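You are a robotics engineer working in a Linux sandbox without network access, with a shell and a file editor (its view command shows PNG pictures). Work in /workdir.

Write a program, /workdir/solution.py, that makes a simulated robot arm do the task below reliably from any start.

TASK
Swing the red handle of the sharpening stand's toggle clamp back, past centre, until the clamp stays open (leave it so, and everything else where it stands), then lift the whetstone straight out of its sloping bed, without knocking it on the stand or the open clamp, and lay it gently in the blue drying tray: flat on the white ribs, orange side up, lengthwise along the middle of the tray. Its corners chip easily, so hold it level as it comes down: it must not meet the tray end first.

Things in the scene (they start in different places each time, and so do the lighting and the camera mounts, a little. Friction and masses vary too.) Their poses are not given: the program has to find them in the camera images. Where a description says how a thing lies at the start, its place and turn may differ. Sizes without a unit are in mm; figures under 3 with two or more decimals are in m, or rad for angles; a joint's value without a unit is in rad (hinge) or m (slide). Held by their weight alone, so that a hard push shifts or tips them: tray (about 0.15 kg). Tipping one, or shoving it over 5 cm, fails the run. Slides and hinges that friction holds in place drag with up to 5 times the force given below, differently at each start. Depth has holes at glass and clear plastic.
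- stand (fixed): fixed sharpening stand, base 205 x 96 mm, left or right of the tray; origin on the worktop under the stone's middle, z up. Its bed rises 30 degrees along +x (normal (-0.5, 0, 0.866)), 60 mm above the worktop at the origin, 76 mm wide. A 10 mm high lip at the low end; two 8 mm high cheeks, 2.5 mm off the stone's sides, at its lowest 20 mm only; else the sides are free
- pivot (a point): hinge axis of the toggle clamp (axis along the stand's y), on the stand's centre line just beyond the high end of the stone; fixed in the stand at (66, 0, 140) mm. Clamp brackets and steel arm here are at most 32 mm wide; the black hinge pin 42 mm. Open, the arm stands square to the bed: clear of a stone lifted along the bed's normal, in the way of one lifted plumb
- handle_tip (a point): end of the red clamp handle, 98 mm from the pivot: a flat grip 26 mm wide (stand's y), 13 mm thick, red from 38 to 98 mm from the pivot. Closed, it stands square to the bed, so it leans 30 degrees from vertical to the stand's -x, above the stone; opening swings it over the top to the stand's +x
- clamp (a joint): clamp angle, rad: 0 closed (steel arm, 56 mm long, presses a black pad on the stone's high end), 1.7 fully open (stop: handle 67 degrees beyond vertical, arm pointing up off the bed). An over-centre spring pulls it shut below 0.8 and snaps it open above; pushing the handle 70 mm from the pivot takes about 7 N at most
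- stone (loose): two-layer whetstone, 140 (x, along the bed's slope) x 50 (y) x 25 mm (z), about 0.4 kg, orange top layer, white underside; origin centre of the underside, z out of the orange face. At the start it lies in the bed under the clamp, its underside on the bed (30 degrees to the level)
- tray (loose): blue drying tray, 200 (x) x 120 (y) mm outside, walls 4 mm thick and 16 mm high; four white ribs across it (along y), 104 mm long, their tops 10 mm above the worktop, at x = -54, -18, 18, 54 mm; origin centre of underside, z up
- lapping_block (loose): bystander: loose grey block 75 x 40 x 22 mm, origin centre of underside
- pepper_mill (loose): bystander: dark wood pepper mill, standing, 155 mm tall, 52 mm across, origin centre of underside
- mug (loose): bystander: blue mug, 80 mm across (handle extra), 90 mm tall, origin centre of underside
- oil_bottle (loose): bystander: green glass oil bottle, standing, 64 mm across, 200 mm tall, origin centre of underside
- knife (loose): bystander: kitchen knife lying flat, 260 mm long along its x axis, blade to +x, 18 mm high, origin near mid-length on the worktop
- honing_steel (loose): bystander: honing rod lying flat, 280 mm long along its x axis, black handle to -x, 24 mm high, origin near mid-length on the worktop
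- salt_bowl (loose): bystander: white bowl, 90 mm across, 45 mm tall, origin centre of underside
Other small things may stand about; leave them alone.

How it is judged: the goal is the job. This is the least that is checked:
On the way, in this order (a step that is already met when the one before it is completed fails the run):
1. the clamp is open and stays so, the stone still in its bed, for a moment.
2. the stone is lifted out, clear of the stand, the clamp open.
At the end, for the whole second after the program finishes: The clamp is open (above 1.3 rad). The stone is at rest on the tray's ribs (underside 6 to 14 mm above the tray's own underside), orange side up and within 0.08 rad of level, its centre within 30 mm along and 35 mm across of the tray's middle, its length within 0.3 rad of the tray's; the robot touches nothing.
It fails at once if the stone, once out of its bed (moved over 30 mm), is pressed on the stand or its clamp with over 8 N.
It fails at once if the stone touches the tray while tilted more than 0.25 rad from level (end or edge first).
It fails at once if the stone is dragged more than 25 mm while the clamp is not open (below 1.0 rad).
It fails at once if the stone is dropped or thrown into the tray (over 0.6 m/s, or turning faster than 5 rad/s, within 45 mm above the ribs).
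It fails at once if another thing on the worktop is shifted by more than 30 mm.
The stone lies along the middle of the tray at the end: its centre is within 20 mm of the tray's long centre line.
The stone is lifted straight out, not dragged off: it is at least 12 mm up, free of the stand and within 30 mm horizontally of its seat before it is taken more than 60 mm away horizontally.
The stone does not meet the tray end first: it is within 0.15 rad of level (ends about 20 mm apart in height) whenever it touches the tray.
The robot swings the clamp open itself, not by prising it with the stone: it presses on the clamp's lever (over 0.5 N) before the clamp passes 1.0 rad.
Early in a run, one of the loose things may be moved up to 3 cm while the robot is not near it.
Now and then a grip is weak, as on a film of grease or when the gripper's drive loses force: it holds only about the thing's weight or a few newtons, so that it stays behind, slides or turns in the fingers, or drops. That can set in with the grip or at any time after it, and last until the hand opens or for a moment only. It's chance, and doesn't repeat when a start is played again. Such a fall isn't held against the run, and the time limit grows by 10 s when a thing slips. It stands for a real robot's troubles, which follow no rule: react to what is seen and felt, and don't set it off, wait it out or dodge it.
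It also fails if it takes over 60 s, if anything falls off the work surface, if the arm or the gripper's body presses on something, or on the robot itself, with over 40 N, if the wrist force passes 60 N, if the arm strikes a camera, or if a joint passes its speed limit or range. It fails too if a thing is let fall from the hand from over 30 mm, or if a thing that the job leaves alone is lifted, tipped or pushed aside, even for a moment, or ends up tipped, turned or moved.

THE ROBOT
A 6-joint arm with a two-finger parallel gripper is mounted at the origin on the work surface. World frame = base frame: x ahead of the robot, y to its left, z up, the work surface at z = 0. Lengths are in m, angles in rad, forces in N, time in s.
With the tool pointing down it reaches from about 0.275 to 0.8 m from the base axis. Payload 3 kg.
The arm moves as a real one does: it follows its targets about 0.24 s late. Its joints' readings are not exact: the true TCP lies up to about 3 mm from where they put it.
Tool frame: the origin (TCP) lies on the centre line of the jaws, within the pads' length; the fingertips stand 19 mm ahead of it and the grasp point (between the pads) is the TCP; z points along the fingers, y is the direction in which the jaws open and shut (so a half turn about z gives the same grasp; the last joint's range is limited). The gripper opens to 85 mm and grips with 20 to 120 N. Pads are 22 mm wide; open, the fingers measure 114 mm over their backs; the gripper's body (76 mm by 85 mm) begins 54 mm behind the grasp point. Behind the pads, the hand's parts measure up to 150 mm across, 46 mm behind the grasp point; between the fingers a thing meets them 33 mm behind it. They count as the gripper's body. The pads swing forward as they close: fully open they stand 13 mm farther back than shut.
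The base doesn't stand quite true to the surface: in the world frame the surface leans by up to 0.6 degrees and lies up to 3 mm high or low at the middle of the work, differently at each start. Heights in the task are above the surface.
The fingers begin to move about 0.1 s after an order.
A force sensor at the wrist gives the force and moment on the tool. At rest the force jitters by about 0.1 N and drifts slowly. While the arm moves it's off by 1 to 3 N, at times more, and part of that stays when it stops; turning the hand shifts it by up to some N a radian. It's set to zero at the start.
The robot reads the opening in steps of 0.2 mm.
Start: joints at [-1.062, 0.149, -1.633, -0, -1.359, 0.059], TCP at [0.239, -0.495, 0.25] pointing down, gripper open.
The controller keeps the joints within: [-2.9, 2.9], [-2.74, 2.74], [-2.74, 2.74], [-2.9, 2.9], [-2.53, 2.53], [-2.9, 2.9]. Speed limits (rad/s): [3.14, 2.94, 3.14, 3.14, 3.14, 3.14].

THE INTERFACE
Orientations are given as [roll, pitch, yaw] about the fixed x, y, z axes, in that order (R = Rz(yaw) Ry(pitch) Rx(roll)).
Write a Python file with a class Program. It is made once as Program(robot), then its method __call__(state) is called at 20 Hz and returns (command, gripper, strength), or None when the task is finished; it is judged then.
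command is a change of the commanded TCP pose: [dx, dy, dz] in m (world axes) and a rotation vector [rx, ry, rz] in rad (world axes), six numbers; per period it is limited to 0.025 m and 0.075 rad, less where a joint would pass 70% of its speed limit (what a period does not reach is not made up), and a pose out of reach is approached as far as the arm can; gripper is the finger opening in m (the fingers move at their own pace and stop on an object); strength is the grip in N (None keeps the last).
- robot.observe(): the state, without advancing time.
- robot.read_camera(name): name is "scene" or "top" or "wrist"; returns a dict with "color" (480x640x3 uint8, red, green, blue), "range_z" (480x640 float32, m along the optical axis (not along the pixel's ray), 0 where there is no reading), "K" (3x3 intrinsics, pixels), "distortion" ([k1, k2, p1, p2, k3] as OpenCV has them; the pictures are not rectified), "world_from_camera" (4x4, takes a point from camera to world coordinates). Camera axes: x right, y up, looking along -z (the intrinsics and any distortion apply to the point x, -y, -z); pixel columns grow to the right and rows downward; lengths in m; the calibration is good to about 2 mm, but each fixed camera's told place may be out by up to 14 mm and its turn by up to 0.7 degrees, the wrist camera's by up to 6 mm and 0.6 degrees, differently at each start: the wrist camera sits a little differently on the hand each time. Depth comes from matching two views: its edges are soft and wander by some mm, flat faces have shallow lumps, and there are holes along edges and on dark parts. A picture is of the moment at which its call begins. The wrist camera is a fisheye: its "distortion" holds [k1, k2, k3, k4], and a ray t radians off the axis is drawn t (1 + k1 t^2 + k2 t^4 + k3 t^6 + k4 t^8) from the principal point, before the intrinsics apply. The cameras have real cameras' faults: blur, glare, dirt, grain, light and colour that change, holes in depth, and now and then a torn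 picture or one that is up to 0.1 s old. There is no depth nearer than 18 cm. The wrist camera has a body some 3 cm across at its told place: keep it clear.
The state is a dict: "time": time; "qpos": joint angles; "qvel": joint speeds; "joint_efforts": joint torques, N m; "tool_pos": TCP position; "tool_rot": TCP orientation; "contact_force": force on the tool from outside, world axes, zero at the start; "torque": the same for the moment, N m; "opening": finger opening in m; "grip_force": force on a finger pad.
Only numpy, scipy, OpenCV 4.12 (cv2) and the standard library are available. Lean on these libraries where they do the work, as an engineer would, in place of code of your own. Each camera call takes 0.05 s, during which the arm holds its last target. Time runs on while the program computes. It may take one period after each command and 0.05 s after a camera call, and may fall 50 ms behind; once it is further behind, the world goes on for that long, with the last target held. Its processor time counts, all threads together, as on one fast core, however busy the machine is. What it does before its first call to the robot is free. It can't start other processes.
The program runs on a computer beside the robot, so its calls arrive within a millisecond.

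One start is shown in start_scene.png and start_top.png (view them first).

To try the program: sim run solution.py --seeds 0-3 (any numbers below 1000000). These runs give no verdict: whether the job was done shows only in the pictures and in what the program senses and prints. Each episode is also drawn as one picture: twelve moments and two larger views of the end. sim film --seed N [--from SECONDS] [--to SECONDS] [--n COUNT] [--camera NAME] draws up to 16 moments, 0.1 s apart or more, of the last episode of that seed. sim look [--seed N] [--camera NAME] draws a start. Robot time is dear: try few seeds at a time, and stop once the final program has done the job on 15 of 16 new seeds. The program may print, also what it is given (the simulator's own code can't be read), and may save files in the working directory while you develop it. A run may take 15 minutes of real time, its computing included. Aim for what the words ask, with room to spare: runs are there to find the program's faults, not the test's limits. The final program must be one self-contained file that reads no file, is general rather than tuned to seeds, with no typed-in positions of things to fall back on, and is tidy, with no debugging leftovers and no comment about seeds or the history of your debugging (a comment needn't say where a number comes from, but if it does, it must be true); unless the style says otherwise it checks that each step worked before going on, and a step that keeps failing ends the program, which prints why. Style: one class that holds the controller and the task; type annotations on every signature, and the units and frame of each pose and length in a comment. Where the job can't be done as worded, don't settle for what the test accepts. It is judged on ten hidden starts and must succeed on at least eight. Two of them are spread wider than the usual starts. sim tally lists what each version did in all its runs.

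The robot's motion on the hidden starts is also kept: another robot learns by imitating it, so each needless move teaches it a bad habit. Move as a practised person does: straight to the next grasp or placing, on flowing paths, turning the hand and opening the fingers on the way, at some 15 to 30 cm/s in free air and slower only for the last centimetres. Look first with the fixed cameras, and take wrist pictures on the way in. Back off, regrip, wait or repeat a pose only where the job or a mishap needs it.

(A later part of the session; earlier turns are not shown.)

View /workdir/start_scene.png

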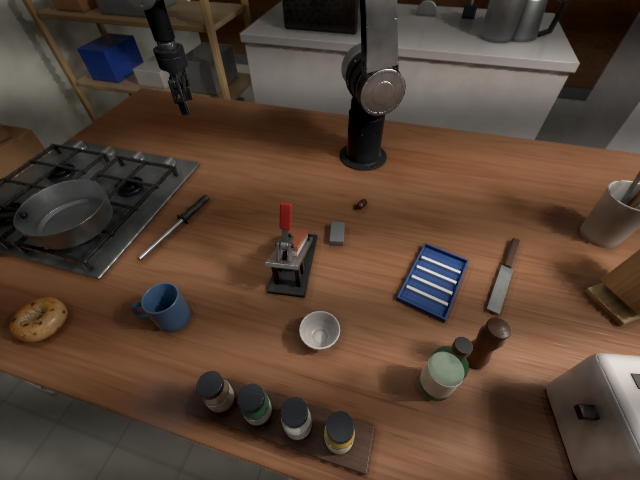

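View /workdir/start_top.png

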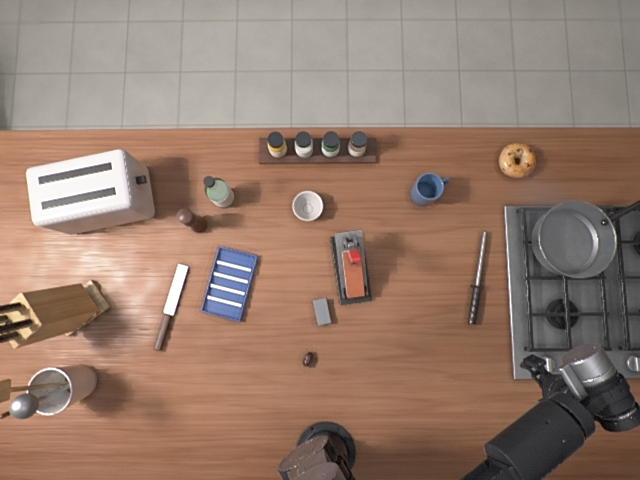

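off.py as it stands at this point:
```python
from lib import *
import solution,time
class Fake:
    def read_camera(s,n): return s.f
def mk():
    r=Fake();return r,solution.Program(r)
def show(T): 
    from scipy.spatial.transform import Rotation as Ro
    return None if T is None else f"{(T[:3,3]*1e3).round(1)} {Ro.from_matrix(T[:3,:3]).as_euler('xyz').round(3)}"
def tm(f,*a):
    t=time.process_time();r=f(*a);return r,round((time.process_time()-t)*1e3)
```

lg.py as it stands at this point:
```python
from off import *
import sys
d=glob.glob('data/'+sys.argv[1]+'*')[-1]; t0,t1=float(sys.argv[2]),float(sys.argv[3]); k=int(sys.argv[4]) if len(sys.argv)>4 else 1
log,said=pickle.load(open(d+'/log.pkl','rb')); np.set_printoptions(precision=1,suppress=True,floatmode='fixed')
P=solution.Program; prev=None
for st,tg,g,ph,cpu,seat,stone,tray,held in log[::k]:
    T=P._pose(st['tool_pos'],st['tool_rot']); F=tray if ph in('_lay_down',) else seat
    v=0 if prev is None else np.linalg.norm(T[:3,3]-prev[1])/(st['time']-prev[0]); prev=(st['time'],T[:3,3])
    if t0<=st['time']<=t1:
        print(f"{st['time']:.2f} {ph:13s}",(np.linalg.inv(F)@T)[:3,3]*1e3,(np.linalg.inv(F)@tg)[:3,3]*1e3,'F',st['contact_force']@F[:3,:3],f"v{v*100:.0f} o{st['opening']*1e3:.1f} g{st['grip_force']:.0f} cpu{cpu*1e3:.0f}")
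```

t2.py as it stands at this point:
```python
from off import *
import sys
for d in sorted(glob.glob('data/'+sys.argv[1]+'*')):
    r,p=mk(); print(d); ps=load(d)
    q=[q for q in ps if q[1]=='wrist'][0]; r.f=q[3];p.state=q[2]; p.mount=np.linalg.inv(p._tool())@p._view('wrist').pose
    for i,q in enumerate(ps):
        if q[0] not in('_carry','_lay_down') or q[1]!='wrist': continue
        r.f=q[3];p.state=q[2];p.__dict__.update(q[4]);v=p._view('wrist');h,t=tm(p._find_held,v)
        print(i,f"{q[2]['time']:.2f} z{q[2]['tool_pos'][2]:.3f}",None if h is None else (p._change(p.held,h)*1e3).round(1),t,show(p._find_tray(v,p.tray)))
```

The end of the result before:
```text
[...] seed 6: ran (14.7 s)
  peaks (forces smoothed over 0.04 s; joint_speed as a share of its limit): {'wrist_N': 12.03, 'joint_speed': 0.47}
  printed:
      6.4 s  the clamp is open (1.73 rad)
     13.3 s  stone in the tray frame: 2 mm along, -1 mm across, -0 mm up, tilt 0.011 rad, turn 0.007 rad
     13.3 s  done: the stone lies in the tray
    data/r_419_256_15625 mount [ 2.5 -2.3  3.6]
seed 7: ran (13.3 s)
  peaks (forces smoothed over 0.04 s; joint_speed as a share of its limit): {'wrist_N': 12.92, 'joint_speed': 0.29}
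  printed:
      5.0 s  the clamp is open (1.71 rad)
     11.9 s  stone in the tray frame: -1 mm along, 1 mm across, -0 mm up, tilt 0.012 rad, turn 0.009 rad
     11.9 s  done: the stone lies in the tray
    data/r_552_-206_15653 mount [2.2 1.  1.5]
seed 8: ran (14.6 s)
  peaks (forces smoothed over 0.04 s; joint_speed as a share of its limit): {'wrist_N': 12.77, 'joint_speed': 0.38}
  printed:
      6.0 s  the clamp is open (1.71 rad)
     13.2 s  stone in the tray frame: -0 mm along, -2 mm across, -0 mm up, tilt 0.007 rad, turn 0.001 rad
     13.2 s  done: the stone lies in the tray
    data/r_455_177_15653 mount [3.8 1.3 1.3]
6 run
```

```bash
cd /workdir; cat > sm.py <<'E'
from off import *
import sys
P=solution.Program
for d in sorted(glob.glob('data/'+sys.argv[1]+'*')):
    log,said=pickle.load(open(d+'/log.pkl','rb')); o=d+' '
    F=np.array([l[0]['contact_force'] for l in log]);ph=np.array([l[3] for l in log]);n=np.linalg.norm(F,axis=1)
    for k in ('_reach_handle','_open_clamp','_grasp','_carry','_lay_down'):
        if (ph==k).any(): o+=f'{k[1:6]} {n[ph==k].max():.1f} '
    q=np.array([l[0]['qpos'] for l in log])
    print(o,'q3',q[:,2].min().round(2),'q5',abs(q[:,4]).min().round(2),'q6',abs(q[:,5]).max().round(2),'cpu',round(max(l[4] for l in log[1:])*1e3))
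E
python3 sm.py r_; python3 lg.py r_446 5.7 12 | awk 'NR<22||NR>62'; OMP_NUM_THREADS=1 python3 t2.py r_
```

```text
data/r_419_256_15625 reach 2.5 open_ 13.3 grasp 1.9 carry 6.4 lay_d 8.1  q3 -2.5 q5 0.63 q6 1.46 cpu 73
data/r_446_-272_15621 reach 2.4 open_ 13.4 grasp 1.8 carry 6.4 lay_d 13.0  q3 -2.37 q5 0.5 q6 0.83 cpu 69
data/r_455_177_15653 reach 2.8 open_ 11.7 grasp 1.9 carry 5.8 lay_d 10.3  q3 -2.49 q5 0.39 q6 0.62 cpu 71
data/r_531_-232_15621 reach 2.1 open_ 14.1 grasp 1.6 carry 9.2 lay_d 9.5  q3 -2.23 q5 0.56 q6 1.02 cpu 69
data/r_552_-206_15653 reach 2.7 open_ 14.3 grasp 1.6 carry 6.4 lay_d 6.0  q3 -2.19 q5 0.4 q6 0.28 cpu 74
data/r_572_94_15622 reach 2.3 open_ 12.9 grasp 1.5 carry 9.3 lay_d 7.7  q3 -2.29 q5 0.54 q6 1.22 cpu 63
5.73 _grasp        [-3.8  0.4 10.9] [-0.5  0.8 -2.8] F [-0.6  0.0 -0.0] v8 o72.0 g0 cpu0
5.78 _grasp        [-2.9  0.4  7.3] [-0.5  0.8 -2.8] F [-0.4 -0.4  0.2] v7 o72.0 g0 cpu0
5.83 _grasp        [-2.2  0.4  4.4] [-0.5  0.8 -2.8] F [-0.6 -0.8  0.4] v6 o72.0 g0 cpu0
5.88 _grasp        [-1.8  0.6  2.0] [-0.5  0.8 -2.8] F [-0.8 -0.7  0.1] v5 o72.0 g0 cpu0
5.93 _grasp        [-1.5  0.7  0.4] [-0.5  0.8 -2.8] F [-1.1 -0.6  0.1] v3 o72.0 g0 cpu0
5.98 _grasp        [-1.2  0.8 -0.6] [-0.5  0.8 -1.3] F [-0.8 -0.6  0.1] v2 o72.0 g0 cpu0
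6.03 _grasp        [-0.9  0.8 -1.2] [-0.5  0.8  0.2] F [-0.9 -0.5 -0.2] v1 o72.0 g0 cpu0
6.08 _grasp        [-0.7  0.8 -1.6] [-0.5  0.8  1.7] F [-0.7 -0.5 -0.2] v1 o72.0 g0 cpu0
6.13 _grasp        [-0.5  0.7 -1.6] [-0.5  0.8  3.2] F [-0.6 -0.5 -0.1] v0 o66.2 g0 cpu0
6.18 _grasp        [-0.5  0.7 -1.6] [-0.5  0.8  4.7] F [-0.8 -0.6 -0.0] v0 o59.1 g0 cpu0
6.23 _grasp        [-0.5  0.8 -1.6] [-0.5  0.8  6.2] F [-1.0 -0.6 -0.0] v0 o51.5 g0 cpu0
6.28 _carry        [-0.4  0.7 -1.4] [-0.5  0.8  8.8] F [-3.7 -1.5 -3.9] v0 o49.6 g21 cpu2
6.33 _carry        [ 0.4  0.7 -0.7] [-0.5  0.8 11.7] F [-3.7 -1.0 -4.8] v2 o49.0 g43 cpu0
6.38 _carry        [1.3 1.1 0.6] [-0.4  0.8 14.9] F [-3.7 -0.2 -4.6] v3 o49.0 g43 cpu0
6.43 _carry        [2.4 1.4 2.7] [-0.4  0.8 18.4] F [-3.5 -0.3 -4.8] v5 o49.0 g43 cpu0
6.48 _carry        [3.4 1.6 5.2] [-0.4  0.8 22.2] F [-2.6 -1.1 -4.6] v5 o49.0 g43 cpu0
6.53 _carry        [3.6 2.1 7.7] [-0.4  0.8 26.5] F [-3.0 -0.8 -4.9] v5 o49.0 g43 cpu0
6.58 _carry        [ 3.3  2.8 10.4] [-0.4  0.8 31.2] F [-2.9 -0.6 -4.5] v6 o49.0 g43 cpu2
6.63 _carry        [ 2.6  3.0 13.5] [-0.4  0.8 36.3] F [-3.0 -0.1 -4.5] v6 o49.0 g43 cpu1
6.68 _carry        [ 2.0  2.9 16.9] [-0.3  0.7 41.8] F [-3.2  0.0 -4.3] v7 o49.0 g43 cpu0
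6.73 _carry        [ 1.6  2.5 20.7] [-0.3  0.8 47.9] F [-3.2 -0.9 -3.7] v8 o49.0 g43 cpu0
8.98 _carry        [-17.4 422.3  24.7] [-32.5 451.2   7.3] F [-2.6 -0.4 -3.1] v15 o49.0 g43 cpu0
9.03 _lay_down     [  8.9 -22.8  82.6] [ 0.6 -0.4 58.5] F [-0.2 -0.6 -4.4] v13 o49.0 g43 cpu40
9.13 _lay_down     [  5.4 -13.0  75.2] [ 0.4 -0.4 54.1] F [-0.6  0.8 -4.1] v13 o49.0 g43 cpu0
9.18 _lay_down     [ 3.7 -9.9 71.5] [ 0.3 -0.3 50.0] F [-0.2  0.4 -4.2] v10 o49.0 g43 cpu0
9.23 _lay_down     [ 2.1 -8.0 68.1] [ 0.3 -0.2 46.3] F [-0.6 -0.2 -4.3] v8 o49.0 g43 cpu0
9.28 _lay_down     [ 1.0 -6.5 64.6] [ 0.2 -0.2 42.9] F [-0.9 -0.7 -4.3] v8 o49.0 g43 cpu52
9.38 _lay_down     [ 0.8 -3.4 57.2] [ 0.1 -0.1 39.9] F [-0.2  0.3 -5.0] v8 o49.0 g43 cpu0
9.43 _lay_down     [ 0.8 -2.4 54.0] [ 0.1 -0.1 37.3] F [-0.5 -0.1 -5.1] v7 o49.0 g43 cpu1
9.48 _lay_down     [ 0.8 -1.7 51.2] [ 0.1 -0.1 35.1] F [-0.5 -0.6 -4.6] v6 o49.0 g43 cpu0
9.53 _lay_down     [ 0.9 -1.0 48.7] [ 0.1 -0.1 33.2] F [-0.1 -0.7 -5.0] v5 o49.0 g43 cpu47
9.63 _lay_down     [ 1.6  0.4 43.9] [ 0.1 -0.1 31.6] F [-0.0 -0.2 -4.3] v5 o49.0 g43 cpu0
9.68 _lay_down     [ 1.9  0.9 41.9] [ 0.1 -0.1 30.3] F [ 0.0 -0.5 -4.1] v4 o49.0 g43 cpu1
9.73 _lay_down     [ 2.1  1.2 40.2] [ 0.1 -0.1 29.3] F [ 0.2 -0.1 -4.4] v4 o49.0 g43 cpu1
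9.78 _lay_down     [ 2.3  1.5 38.7] [ 0.1 -0.1 28.4] F [ 0.5 -0.8 -4.4] v3 o49.0 g43 cpu50
9.88 _lay_down     [ 2.2  1.5 35.4] [ 0.1 -0.1 27.7] F [-0.4 -0.2 -4.4] v3 o49.0 g43 cpu2
9.93 _lay_down     [ 1.7  1.0 33.7] [ 0.1 -0.1 27.1] F [-0.3 -0.2 -4.7] v4 o49.0 g43 cpu0
9.98 _lay_down     [ 1.2  0.6 32.2] [ 0.1 -0.1 26.6] F [-0.1 -0.4 -4.5] v3 o49.0 g43 cpu0
10.03 _lay_down     [ 0.9  0.3 31.1] [ 0.1 -0.1 26.0] F [-0.2 -0.6 -4.3] v2 o49.0 g43 cpu48
10.13 _lay_down     [ 0.7  0.1 29.3] [ 0.1 -0.1 25.5] F [ 0.1 -0.1 -4.4] v2 o49.0 g43 cpu1
10.18 _lay_down     [ 0.6  0.0 28.7] [ 0.1 -0.1 25.0] F [ 0.1 -0.1 -4.5] v1 o49.0 g43 cpu0
10.23 _lay_down     [ 0.5 -0.0 28.1] [ 0.1 -0.1 24.5] F [ 0.2 -0.3 -4.6] v1 o49.0 g43 cpu0
10.28 _lay_down     [ 0.5 -0.1 27.6] [ 0.1 -0.1 24.0] F [-0.0 -0.7 -4.7] v1 o49.0 g43 cpu30
10.38 _lay_down     [ 0.4 -0.1 26.6] [ 0.1 -0.1 23.5] F [-0.1 -0.4 -4.6] v1 o49.0 g43 cpu0
10.43 _lay_down     [ 0.4 -0.2 26.1] [ 0.1 -0.1 23.0] F [-0.3 -0.1 -4.6] v1 o49.0 g43 cpu0
10.48 _lay_down     [ 0.4 -0.2 25.7] [ 0.1 -0.1 22.5] F [-0.1 -0.3 -4.5] v1 o49.0 g43 cpu0
10.53 _lay_down     [ 0.4 -0.2 25.3] [ 0.1 -0.1 22.0] F [-0.1 -0.1 -4.5] v1 o49.0 g43 cpu31
10.63 _lay_down     [ 0.4 -0.2 24.4] [ 0.1 -0.1 21.5] F [-0.1 -0.2 -4.5] v1 o49.0 g43 cpu1
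10.68 _lay_down     [ 0.3 -0.2 24.0] [ 0.1 -0.1 21.0] F [-0.3 -0.3 -4.6] v1 o49.0 g43 cpu0
10.73 _lay_down     [ 0.3 -0.3 23.6] [ 0.1 -0.1 20.5] F [ 0.0 -0.2 -4.3] v1 o49.0 g43 cpu0
10.78 _lay_down     [ 0.3 -0.2 23.2] [ 0.1 -0.1 20.0] F [ 0.1 -0.2 -4.3] v1 o49.0 g43 cpu40
10.88 _lay_down     [ 0.4 -0.2 22.5] [ 0.1 -0.1 22.5] F [-1.2 -2.5  5.4] v1 o49.0 g44 cpu0
10.93 _lay_down     [ 0.4 -0.2 22.4] [ 0.1 -0.1 22.5] F [-1.6 -2.6 12.3] v0 o49.0 g45 cpu0
10.98 _lay_down     [ 0.4 -0.2 22.4] [ 0.1 -0.1 22.5] F [-1.6 -2.5 12.6] v0 o49.0 g45 cpu0
11.03 _lay_down     [ 0.4 -0.2 22.4] [ 0.1 -0.1 22.5] F [-1.7 -2.6 12.6] v0 o49.0 g45 cpu0
11.08 _look_for_stone [-53.3 451.3 -28.0] [-52.7 451.4 -26.5] F [1.4 0.2 0.9] v0 o55.0 g0 cpu0
11.13 _look_for_stone [-53.3 451.3 -28.1] [-51.2 451.4 -23.9] F [ 0.5 -0.0  0.5] v0 o62.1 g0 cpu0
11.18 _look_for_stone [-53.3 451.3 -28.1] [-49.0 451.4 -20.0] F [ 0.1 -0.2  0.1] v0 o69.3 g0 cpu0
11.23 _look_for_stone [-53.3 451.3 -28.1] [-46.0 451.5 -14.8] F [ 0.0 -0.3  0.1] v0 o72.0 g0 cpu0
11.28 _look_for_stone [-53.3 451.3 -28.1] [-42.2 451.6  -8.3] F [-0.2 -0.3  0.1] v0 o72.0 g0 cpu0
11.33 _look_for_stone [-53.4 451.2 -27.9] [-37.7 451.7  -0.5] F [-0.1 -0.4 -0.6] v0 o72.0 g0 cpu1
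11.38 _look_for_stone [-53.7 450.5 -26.3] [-32.4 451.8   8.5] F [-0.6  0.1 -0.8] v3 o72.0 g0 cpu0
11.43 _look_for_stone [-53.2 449.6 -22.9] [-26.7 451.9  18.2] F [-0.8 -0.5  0.1] v7 o72.0 g0 cpu0
11.48 _look_for_stone [-51.7 448.9 -18.1] [-22.0 452.0  26.4] F [-0.7 -0.0 -0.1] v10 o72.0 g0 cpu0
11.53 _look_for_stone [-48.7 448.6 -11.9] [-17.9 452.1  33.4] F [-0.8 -0.9 -0.4] v14 o72.0 g0 cpu0
11.58 _look_for_stone [-43.9 449.0  -4.5] [-14.6 452.2  39.0] F [-0.2  0.5 -0.6] v18 o72.0 g0 cpu0
11.63 _look_for_stone [-38.4 449.6   3.5] [-12.1 452.3  43.4] F [0.6 0.0 0.3] v19 o72.0 g0 cpu1
11.68 _look_for_stone [-33.1 450.1  11.4] [-10.3 452.3  46.4] F [ 0.8 -1.0  0.5] v19 o72.0 g0 cpu1
11.73 _look_for_stone [-28.3 450.4  18.9] [ -9.3 452.3  48.2] F [-0.6 -0.4 -0.2] v18 o72.0 g0 cpu0
11.78 _look_for_stone [-24.2 450.6  25.7] [ -9.0 452.3  48.6] F [-0.6 -0.8  0.5] v16 o72.0 g0 cpu0
11.83 _look_for_stone [-20.5 450.8  31.7] [ -8.8 452.3  49.1] F [ 0.3 -0.9  0.8] v14 o72.0 g0 cpu1
11.88 _look_for_stone [-17.1 451.1  36.8] [ -8.8 452.3  49.1] F [ 0.4 -1.1  0.7] v12 o72.0 g0 cpu0
11.93 _look_for_stone [-14.3 451.5  40.7] [ -8.8 452.3  49.1] F [ 0.5 -0.7  0.3] v10 o72.0 g0 cpu0
11.98               [-12.3 451.7  43.6] [ -8.8 452.3  49.1] F [ 0.1 -0.2  0.1] v7 o72.0 g0 cpu47
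data/r_419_256_15625
16 9.70 z0.131 None 25 [ 493.  -128.    15.5] [ 0.     0.    -0.141]
17 9.95 z0.125 None 26 [ 492.5 -128.5   14.7] [ 0.     0.    -0.141]
18 10.20 z0.119 [ 0.5  0.7  2.2 -0.2 43.2 -4.6] 8 [ 494.8 -133.7   14.6] [ 0.     0.    -0.111]
19 10.45 z0.106 [ 1.1  0.9  2.7 -0.1 45.6 -6.2] 13 [ 495.  -129.    14.7] [ 0.     0.    -0.141]
20 10.60 z0.095 [ 0.4  0.5  0.  -0.2 -0.6  1.7] 10 [ 494.2 -129.5   14.7] [ 0.     0.    -0.141]
21 10.85 z0.079 [ 0.4  0.4 -0.3 -0.2 -6.7  2.3] 12 [ 492.8 -128.    14.8] [ 0.     0.    -0.121]
22 11.10 z0.063 [ 0.4  0.7  1.8 -0.2 22.8 -3. ] 10 None
23 11.35 z0.052 [ 0.4  0.7  2.  -0.2 29.  -3.9] 10 None
24 11.60 z0.047 [ 0.4  0.7  2.4 -0.2 36.4 -3.3] 11 None
25 11.85 z0.042 [ 0.3  0.7  2.3 -0.2 31.7 -3.6] 12 None
26 12.10 z0.040 [ 0.4  0.7  2.3 -0.2 32.5 -3.2] 9 None
data/r_446_-272_15621
16 8.28 z0.123 [-1.3 -0.4  2.1  0.1  4.7  0.9] 11 [496.5 177.5  14.2] [ 0.     0.    -0.381]
17 8.53 z0.116 [ -1.4   0.1   0.7   0.1  -7.6 -10.2] 12 [496.  173.5  13.6] [ 0.     0.    -0.381]
18 8.78 z0.110 [-1.4 -0.3  2.9  0.1 40.2  1. ] 9 [495.8 177.5  13.3] [ 0.     0.    -0.381]
19 9.03 z0.096 [-1.4 -0.1  0.8  0.1 11.7  1.1] 8 [494.5 171.   12.7] [ 0.     0.    -0.361]
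20 9.28 z0.078 [-1.4 -0.2  0.9  0.1  6.7  3.8] 9 [494.5 169.5  12.5] [ 0.     0.    -0.381]
21 9.53 z0.062 [-1.4 -0.2  0.9  0.1  7.5  4.3] 13 None
22 9.78 z0.052 [-1.5 -0.2  1.1  0.1 10.1  3. ] 9 None
23 10.03 z0.045 [-1.5 -0.2  1.6  0.1 12.4  3.2] 9 None
24 10.28 z0.041 [-1.5 -0.1  1.7  0.1 11.9  3.1] 12 None
25 10.53 z0.039 [-1.5 -0.1  1.8  0.1 14.3  3.1] 10 None
26 10.78 z0.037 [-1.5 -0.1  1.8  0.1 14.8  2.9] 12 None
data/r_455_177_15653
15 9.55 z0.127 [-0.5  0.1  2.6 -0.2 36.1 -2.4] 14 [ 526.5 -258.5   13.3] [ 0.     0.    -0.101]
16 9.80 z0.120 [ -0.4   1.6  -4.9  -1.2 -80.1 -26.5] 9 [ 526.  -261.5   12.9] [ 0.     0.    -0.101]
17 10.05 z0.113 [-0.6 -0.   1.4 -0.3 31.4  2.9] 12 [ 527.3 -261.5   12.4] [ 0.     0.    -0.121]
18 10.30 z0.098 [-0.5  0.   1.5 -0.3 26.7  1.4] 11 [ 527.5 -260.5   12. ] [ 0.     0.    -0.121]
19 10.55 z0.080 [-0.7 -0.1  0.2 -0.2  7.8  1.7] 9 [ 527.5 -260.5   11.8] [ 0.     0.    -0.121]
20 10.80 z0.061 [-0.7 -0.1  0.2 -0.2  0.4  2.9] 11 None
21 11.05 z0.050 [-0.7 -0.   0.4 -0.2  2.4  2. ] 10 None
22 11.30 z0.045 [-0.8  0.   0.7 -0.2  5.4  0.7] 12 None
23 11.55 z0.042 [-0.8  0.   0.8 -0.2  4.5  0.3] 10 None
24 11.80 z0.038 [-0.8  0.   0.7 -0.2  3.4  0.3] 11 None
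25 12.05 z0.036 [-0.8  0.   0.8 -0.2  3.9  0.4] 12 None
data/r_531_-232_15621
15 8.15 z0.128 [ 0.3  0.3  2.  -0.1 25.7 -6.7] 15 [564.5 148.   13.4] [ 0.     0.    -0.251]
16 8.40 z0.123 [ -0.9  -0.   -1.   -0.3 -24.3  -5.4] 13 [566.5 155.   11.6] [ 0.     0.    -0.281]
17 8.65 z0.114 [ -0.4   0.5  -1.3  -0.5 -38.2 -15.6] 13 [566.5 151.   10.3] [ 0.     0.    -0.266]
18 8.90 z0.097 [-0.5 -0.2  1.6 -0.3 33.3  4. ] 11 [566.  150.5   9.7] [ 0.     0.    -0.266]
19 9.15 z0.078 [-0.6  0.   0.3 -0.2  6.6  0.2] 10 [566.  148.    9.4] [ 0.     0.    -0.266]
20 9.40 z0.060 [-0.6  0.1  0.3 -0.2  0.6 -1.1] 10 None
21 9.65 z0.049 [-0.6  0.2  0.5 -0.2  3.  -2.6] 11 None
22 9.90 z0.044 [-0.7  0.2  0.6 -0.2  1.9 -3. ] 10 None
23 10.15 z0.041 [-0.7  0.2  0.8 -0.2  6.5 -3.5] 9 None
24 10.40 z0.037 [-0.7  0.2  0.9 -0.2  7.6 -4.1] 12 None
25 10.65 z0.035 [-0.7  0.2  1.  -0.2  8.5 -3.8] 12 None
data/r_552_-206_15653
15 8.30 z0.132 [ -0.2  -0.7  -0.1   0.3 -53.1  10.3] 7 [578.  183.   17.2] [0.    0.    0.269]
16 8.55 z0.126 [-0.3 -0.8  2.6 -0.3 57.2  9.8] 9 [577.5 187.5  15. ] [0.    0.    0.249]
17 8.80 z0.119 [-0.3 -0.6  3.1 -0.2 56.7  7.3] 10 [577.2 191.2  14.8] [0.    0.    0.259]
18 9.05 z0.104 [-0.3  0.2  0.4 -0.  -4.3 -8.6] 12 [578.5 191.   14.6] [0.    0.    0.279]
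19 9.15 z0.096 [-0.4 -0.1  0.9  0.  14.3  0.5] 10 [578.5 190.5  14.5] [0.    0.    0.259]
20 9.40 z0.079 [-0.4 -0.2  0.8  0.   6.8  1.2] 10 [578.5 188.   14.4] [0.    0.    0.259]
21 9.65 z0.064 [-0.4 -0.2  1.2  0.  12.7  1.3] 9 None
22 9.90 z0.053 [-0.4 -0.2  1.4  0.  15.8  1. ] 10 None
23 10.15 z0.047 [-0.4 -0.1  1.6  0.  17.8  0.6] 9 None
24 10.40 z0.043 [-0.5 -0.1  1.5  0.  15.2 -0.5] 13 None
25 10.65 z0.040 [-0.5 -0.1  1.5  0.  14.7 -0.4] 10 None
data/r_572_94_15622
15 9.45 z0.125 [-0.2  0.8  3.1  0.1 27.4 -2.8] 16 [ 578.  -328.    15.8] [ 0.     0.    -0.251]
16 9.70 z0.118 [ 0.4  1.   2.4  0.1 20.3 -8.6] 15 [ 577.5 -331.    15. ] [ 0.     0.    -0.251]
17 9.95 z0.112 [ 0.4  0.5  3.5  0.  19.8 -0.1] 16 [ 577.2 -331.    14.9] [ 0.     0.    -0.251]
18 10.20 z0.098 [0.  0.4 3.1 0.1 3.5 0.6] 12 [ 578.5 -330.    14.9] [ 0.     0.    -0.271]
19 10.45 z0.080 [-0.1 -0.   0.6  0.1 -0.3  1.4] 13 [ 578.5 -329.    14.9] [ 0.     0.    -0.271]
20 10.70 z0.063 [-0.1 -0.   0.4  0.1 -4.6  2.1] 12 None
21 10.95 z0.052 [-0.2  0.2  0.9  0.1  1.8 -1.9] 12 None
22 11.20 z0.047 [-0.1  0.2  1.1  0.1  4.7 -2.3] 12 None
23 11.45 z0.044 [-0.1  0.2  1.2  0.1  5.1 -3.5] 12 None
24 11.70 z0.041 [-0.1  0.2  1.3  0.1  4.9 -3.4] 13 None
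```

```bash
cd /workdir; python3 lg.py r_531 5.9 7.2; python3 lg.py r_572 7.1 7.9
cat > ksim.py <<'E'
from off import *
from scipy.spatial.transform import Rotation as Ro
import itertools
P=solution.Program
def rot(a,t):
    c,s=np.cos(t),np.sin(t)
    return np.array([[c,-s,0],[s,c,0],[0,0,1]]) if a=='z' else np.array([[c,0,s],[0,1,0],[-s,0,c]])
def fk(q):
    R=np.eye(3);p=np.zeros(3);ax=[];org=[]
    tr=[(0,.0181,.283),(0,0,.3768),(0,0,.5043),(0,-.0504,0),(0,0,.2996),(0,0,0)]
    for j,(a,s) in enumerate(zip('zyyzyz',(1,1,-1,1,-1,1))):
        ax.append(s*R[:,2 if a=='z' else 1]);org.append(p);R=R@rot(a,s*q[j]);p=p+R@tr[j]
    T=np.eye(4);T[:3,:3]=R@rot('z',np.pi);T[:3,3]=p
    return T,np.array([np.r_[np.cross(a,p-o),a] for a,o in zip(ax,org)]).T
def run(sx,sy,syaw,tx,ty,tyaw):
    r,p=mk();q=np.array([-1.062,.149,-1.633,0,-1.359,.059]);p.target=fk(q)[0]
    p.seat=p.stone=P._pose([sx,sy,.06],[0,-np.pi/6,syaw])@P._pose([0,0,.025]);p.tray=P._pose([tx,ty,.01],[0,0,tyaw])
    p._view=lambda c:None;p._find_mount_error=lambda v:None;p._sight_stone=lambda *a,**k:p.sightings.append(1);p._find_clamp_angle=lambda v:1.7;p._sight_held=lambda v:0;p._find_tray=lambda v,g:g;p._say=lambda t:0
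    Q=[q];ph=['']
    def st(): p.state=dict(tool_pos=p.target[:3,3],tool_rot=Ro.from_matrix(p.target[:3,:3]).as_euler('xyz'),contact_force=np.zeros(3),opening=.05,grip_force=21,time=0)
    st()
    for g in(p._reach_handle,p._open_clamp,p._grasp,p._carry):
        for c in g():
            st()
            for k in range(4):
                T,J=fk(q);q=q+np.linalg.solve(J,P._change(T,p.target))
            Q.append(q);ph.append(g.__name__)
    Q=np.array(Q);d=abs(np.diff(Q,axis=0));i,j=np.unravel_index(d.argmax(),d.shape)
    return f'step {d.max():.3f} j{j+1} {ph[i]} q3 {Q[:,2].min():.2f} q5 {Q[:,4].max():.2f} q4 {abs(Q[:,3]).max():.2f} q6 {abs(Q[:,5]).max():.2f}'
if __name__=='__main__':
  for sx,sy,syaw in itertools.product((.39,.43,.62),(-.33,-.15,.05,.32),(-.6,0,.6)):
    print(sx,sy,syaw,run(sx,sy,syaw,.45,sy+(.38 if sy<0 else -.38),-syaw))
E
OMP_NUM_THREADS=1 python3 ksim.py
```

```text
5.90 _grasp        [-1.4  0.1  4.2] [-1.4  0.1 -3.0] F [-1.1  0.4  0.1] v6 o72.0 g0 cpu0
5.95 _grasp        [-1.5  0.1  1.9] [-1.4  0.1 -3.0] F [-0.3  0.1 -0.2] v5 o72.0 g0 cpu0
6.00 _grasp        [-1.5  0.1  0.3] [-1.4  0.1 -3.0] F [-1.0  0.1 -0.1] v3 o72.0 g0 cpu0
6.05 _grasp        [-1.4  0.1 -0.8] [-1.4  0.1 -1.5] F [-0.6 -0.0  0.2] v2 o72.0 g0 cpu0
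6.10 _grasp        [-1.3  0.0 -1.4] [-1.4  0.1 -0.0] F [-0.4  0.0 -0.1] v1 o72.0 g0 cpu0
6.15 _grasp        [-1.2 -0.0 -1.7] [-1.4  0.1  1.5] F [-0.6  0.1 -0.0] v1 o72.0 g0 cpu1
6.20 _grasp        [-1.1 -0.1 -1.7] [-1.4  0.1  3.0] F [-0.3  0.1  0.2] v0 o66.2 g0 cpu0
6.25 _grasp        [-1.1 -0.1 -1.7] [-1.4  0.1  4.5] F [-0.4  0.1  0.3] v0 o59.1 g0 cpu0
6.30 _grasp        [-1.1 -0.1 -1.7] [-1.4  0.1  6.0] F [-0.4  0.1  0.2] v0 o51.5 g0 cpu0
6.35 _carry        [-1.0 -0.2 -1.6] [-1.4  0.0  8.6] F [-4.1 -2.7  7.8] v1 o49.6 g20 cpu2
6.40 _carry        [-0.5 -0.2 -1.2] [-1.3  0.0 11.5] F [-3.1  1.0 -4.9] v1 o49.2 g42 cpu0
6.45 _carry        [ 0.3 -0.2 -0.2] [-1.3 -0.0 14.6] F [-3.0 -0.4 -4.3] v3 o49.2 g42 cpu1
6.50 _carry        [1.5 0.3 1.5] [-1.2 -0.0 18.2] F [-2.8  0.1 -3.9] v4 o49.2 g42 cpu0
6.55 _carry        [2.4 0.8 3.9] [-1.1 -0.1 22.0] F [-2.6  0.0 -3.9] v5 o49.2 g42 cpu2
6.60 _carry        [2.6 1.5 6.5] [-1.1 -0.1 26.3] F [-1.7  0.2 -3.4] v5 o49.2 g42 cpu0
6.65 _carry        [2.4 1.9 9.5] [-1.0 -0.1 30.9] F [-2.5  0.9 -4.5] v6 o49.2 g42 cpu0
6.70 _carry        [ 1.9  2.0 12.7] [-1.0 -0.1 36.0] F [-2.8  0.8 -4.1] v7 o49.2 g42 cpu0
6.75 _carry        [ 1.4  1.8 16.3] [-0.9 -0.2 41.5] F [-2.1  0.6 -4.0] v7 o49.2 g42 cpu1
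6.80 _carry        [ 1.0  1.4 20.2] [-0.9 -0.2 47.6] F [-2.8  0.0 -4.5] v8 o49.2 g42 cpu0
6.85 _carry        [ 0.7  0.9 24.5] [-0.9  0.6 53.5] F [-3.0  0.1 -4.4] v9 o49.2 g42 cpu1
6.90 _carry        [ 0.4  0.6 29.1] [-0.9  2.3 57.7] F [-2.8  0.0 -4.6] v9 o49.2 g42 cpu0
6.95 _carry        [ 0.2  0.3 34.1] [-0.9  5.0 60.7] F [-2.9  0.3 -4.3] v10 o49.2 g42 cpu1
7.00 _carry        [ 0.1  0.1 39.5] [-0.9  8.9 62.6] F [-2.3 -0.3 -4.3] v11 o49.2 g42 cpu0
7.05 _carry        [ 0.1  0.3 44.8] [-0.9 14.1 63.4] F [-2.2 -0.3 -3.9] v11 o49.2 g42 cpu0
7.10 _carry        [ 0.2  1.1 49.8] [-0.9 20.9 63.4] F [-2.2 -0.1 -4.0] v10 o49.2 g42 cpu0
7.15 _carry        [ 0.2  2.3 54.2] [-0.9 29.2 63.4] F [-2.1  0.2 -4.7] v9 o49.2 g42 cpu1
7.20 _carry        [-0.5  3.4 57.9] [-0.9 39.0 63.4] F [-2.8 -0.8 -3.4] v8 o49.2 g42 cpu0
7.10 _grasp        [ 0.3  0.1 -0.4] [ 0.4  0.7 -3.7] F [ 0.2 -0.3 -0.3] v3 o72.0 g0 cpu0
7.15 _grasp        [ 0.4  0.2 -1.5] [ 0.4  0.7 -2.2] F [ 0.5 -0.3 -0.5] v2 o72.0 g0 cpu0
7.20 _grasp        [ 0.6  0.3 -2.1] [ 0.4  0.7 -0.7] F [ 0.3 -0.2 -0.2] v1 o72.0 g0 cpu0
7.25 _grasp        [ 0.7  0.4 -2.4] [0.4 0.7 0.8] F [ 0.4 -0.0 -0.2] v1 o72.0 g0 cpu0
7.30 _grasp        [ 0.8  0.5 -2.4] [0.4 0.7 2.3] F [ 0.7  0.1 -0.1] v0 o66.2 g0 cpu0
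7.35 _grasp        [ 0.8  0.5 -2.4] [0.4 0.7 3.8] F [ 0.5  0.0 -0.1] v0 o59.1 g0 cpu0
7.40 _grasp        [ 0.8  0.5 -2.4] [0.4 0.7 5.3] F [ 0.5  0.0 -0.1] v0 o51.5 g0 cpu0
7.45 _carry        [ 0.8  0.6 -2.3] [0.5 0.7 7.9] F [-1.7  2.1  8.8] v0 o49.6 g21 cpu0
7.50 _carry        [ 1.2  0.5 -2.0] [ 0.5  0.7 10.8] F [-2.3 -1.3 -4.7] v1 o49.0 g42 cpu0
7.55 _carry        [ 1.8  0.3 -1.1] [ 0.6  0.7 14.0] F [-1.8 -0.3 -4.6] v2 o49.0 g43 cpu0
7.60 _carry        [ 2.4 -0.4  0.6] [ 0.6  0.7 17.5] F [-2.1  0.0 -4.3] v4 o49.0 g43 cpu0
7.65 _carry        [ 3.4 -1.0  2.9] [ 0.7  0.7 21.4] F [-2.2 -0.2 -4.4] v5 o49.0 g43 cpu0
7.70 _carry        [ 4.6 -0.8  6.0] [ 0.7  0.7 25.6] F [-0.9  0.2 -4.3] v7 o49.0 g43 cpu0
7.75 _carry        [ 4.9 -0.5  9.3] [ 0.8  0.7 30.3] F [-1.3  0.0 -4.4] v7 o49.0 g43 cpu1
7.80 _carry        [ 4.5 -0.3 12.7] [ 0.8  0.6 35.4] F [-1.4 -0.0 -4.9] v7 o49.0 g43 cpu1
7.85 _carry        [ 3.8 -0.2 16.2] [ 0.8  0.6 41.0] F [-1.6 -0.1 -4.3] v7 o49.0 g43 cpu2
7.90 _carry        [ 3.1 -0.2 20.0] [ 0.9  0.6 47.0] F [-1.7  0.6 -4.5] v8 o49.0 g43 cpu0
0.39 -0.33 -0.6 step 0.063 j6 _carry q3 -2.44 q5 -0.37 q4 0.19 q6 0.42
0.39 -0.33 0 step 0.085 j6 _carry q3 -2.42 q5 -0.71 q4 0.65 q6 1.36
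0.39 -0.33 0.6 step 0.131 j6 _carry q3 -2.38 q5 -0.91 q4 0.61 q6 1.91
0.39 -0.15 -0.6 step 0.060 j1 _reach_handle q3 -2.66 q5 -0.49 q4 0.53 q6 1.11
0.39 -0.15 0 step 0.095 j6 _carry q3 -2.67 q5 -0.56 q4 0.45 q6 0.81
0.39 -0.15 0.6 step 0.151 j6 _carry q3 -2.59 q5 -0.86 q4 0.66 q6 1.69
0.39 0.05 -0.6 step 0.149 j6 _carry q3 -2.75 q5 -0.78 q4 0.72 q6 1.67
0.39 0.05 0 step 0.088 j6 _carry q3 -2.73 q5 -0.51 q4 0.35 q6 0.61
0.39 0.05 0.6 step 0.058 j6 _carry q3 -2.57 q5 -0.66 q4 0.54 q6 1.23
0.39 0.32 -0.6 step 0.130 j6 _carry q3 -2.49 q5 -0.90 q4 0.63 q6 2.05
0.39 0.32 0 step 0.084 j6 _carry q3 -2.57 q5 -0.66 q4 0.76 q6 1.57
0.39 0.32 0.6 step 0.064 j6 _carry q3 -2.56 q5 -0.36 q4 0.31 q6 0.54
0.43 -0.33 -0.6 step 0.055 j6 _carry q3 -2.35 q5 -0.36 q4 0.23 q6 0.42
0.43 -0.33 0 step 0.080 j6 _carry q3 -2.36 q5 -0.68 q4 0.63 q6 1.28
0.43 -0.33 0.6 step 0.131 j6 _carry q3 -2.33 q5 -0.89 q4 0.62 q6 1.85
0.43 -0.15 -0.6 step 0.055 j6 _carry q3 -2.57 q5 -0.45 q4 0.56 q6 1.12
0.43 -0.15 0 step 0.089 j6 _carry q3 -2.58 q5 -0.51 q4 0.43 q6 0.75
0.43 -0.15 0.6 step 0.149 j6 _carry q3 -2.51 q5 -0.83 q4 0.66 q6 1.64
0.43 0.05 -0.6 step 0.148 j6 _carry q3 -2.66 q5 -0.72 q4 0.74 q6 1.64
0.43 0.05 0 step 0.086 j6 _carry q3 -2.63 q5 -0.43 q4 0.35 q6 0.58
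0.43 0.05 0.6 step 0.057 j6 _carry q3 -2.47 q5 -0.61 q4 0.56 q6 1.21
0.43 0.32 -0.6 step 0.131 j6 _carry q3 -2.45 q5 -0.88 q4 0.65 q6 1.99
0.43 0.32 0 step 0.081 j6 _carry q3 -2.52 q5 -0.62 q4 0.75 q6 1.50
0.43 0.32 0.6 step 0.057 j6 _carry q3 -2.51 q5 -0.35 q4 0.21 q6 0.54
0.62 -0.33 -0.6 step 0.055 j6 _carry q3 -2.08 q5 -0.41 q4 0.34 q6 0.60
0.62 -0.33 0 step 0.051 j6 _carry q3 -2.08 q5 -0.61 q4 0.49 q6 0.93
0.62 -0.33 0.6 step 0.114 j6 _carry q3 -2.12 q5 -0.84 q4 0.60 q6 1.58
0.62 -0.15 -0.6 step 0.056 j6 _carry q3 -2.12 q5 -0.46 q4 0.60 q6 1.08
0.62 -0.15 0 step 0.055 j6 _carry q3 -2.13 q5 -0.44 q4 0.30 q6 0.54
0.62 -0.15 0.6 step 0.127 j6 _carry q3 -2.17 q5 -0.74 q4 0.63 q6 1.41
0.62 0.05 -0.6 step 0.133 j6 _carry q3 -2.24 q5 -0.65 q4 0.72 q6 1.46
0.62 0.05 0 step 0.051 j6 _carry q3 -2.22 q5 -0.36 q4 0.25 q6 0.57
0.62 0.05 0.6 step 0.053 j6 _carry q3 -2.09 q5 -0.60 q4 0.55 q6 1.11
0.62 0.32 -0.6 step 0.114 j6 _carry q3 -2.24 q5 -0.82 q4 0.64 q6 1.72
0.62 0.32 0 step 0.055 j6 _carry q3 -2.28 q5 -0.55 q4 0.61 q6 1.12
0.62 0.32 0.6 step 0.051 j6 _carry q3 -2.23 q5 -0.43 q4 0.23 q6 0.54
```

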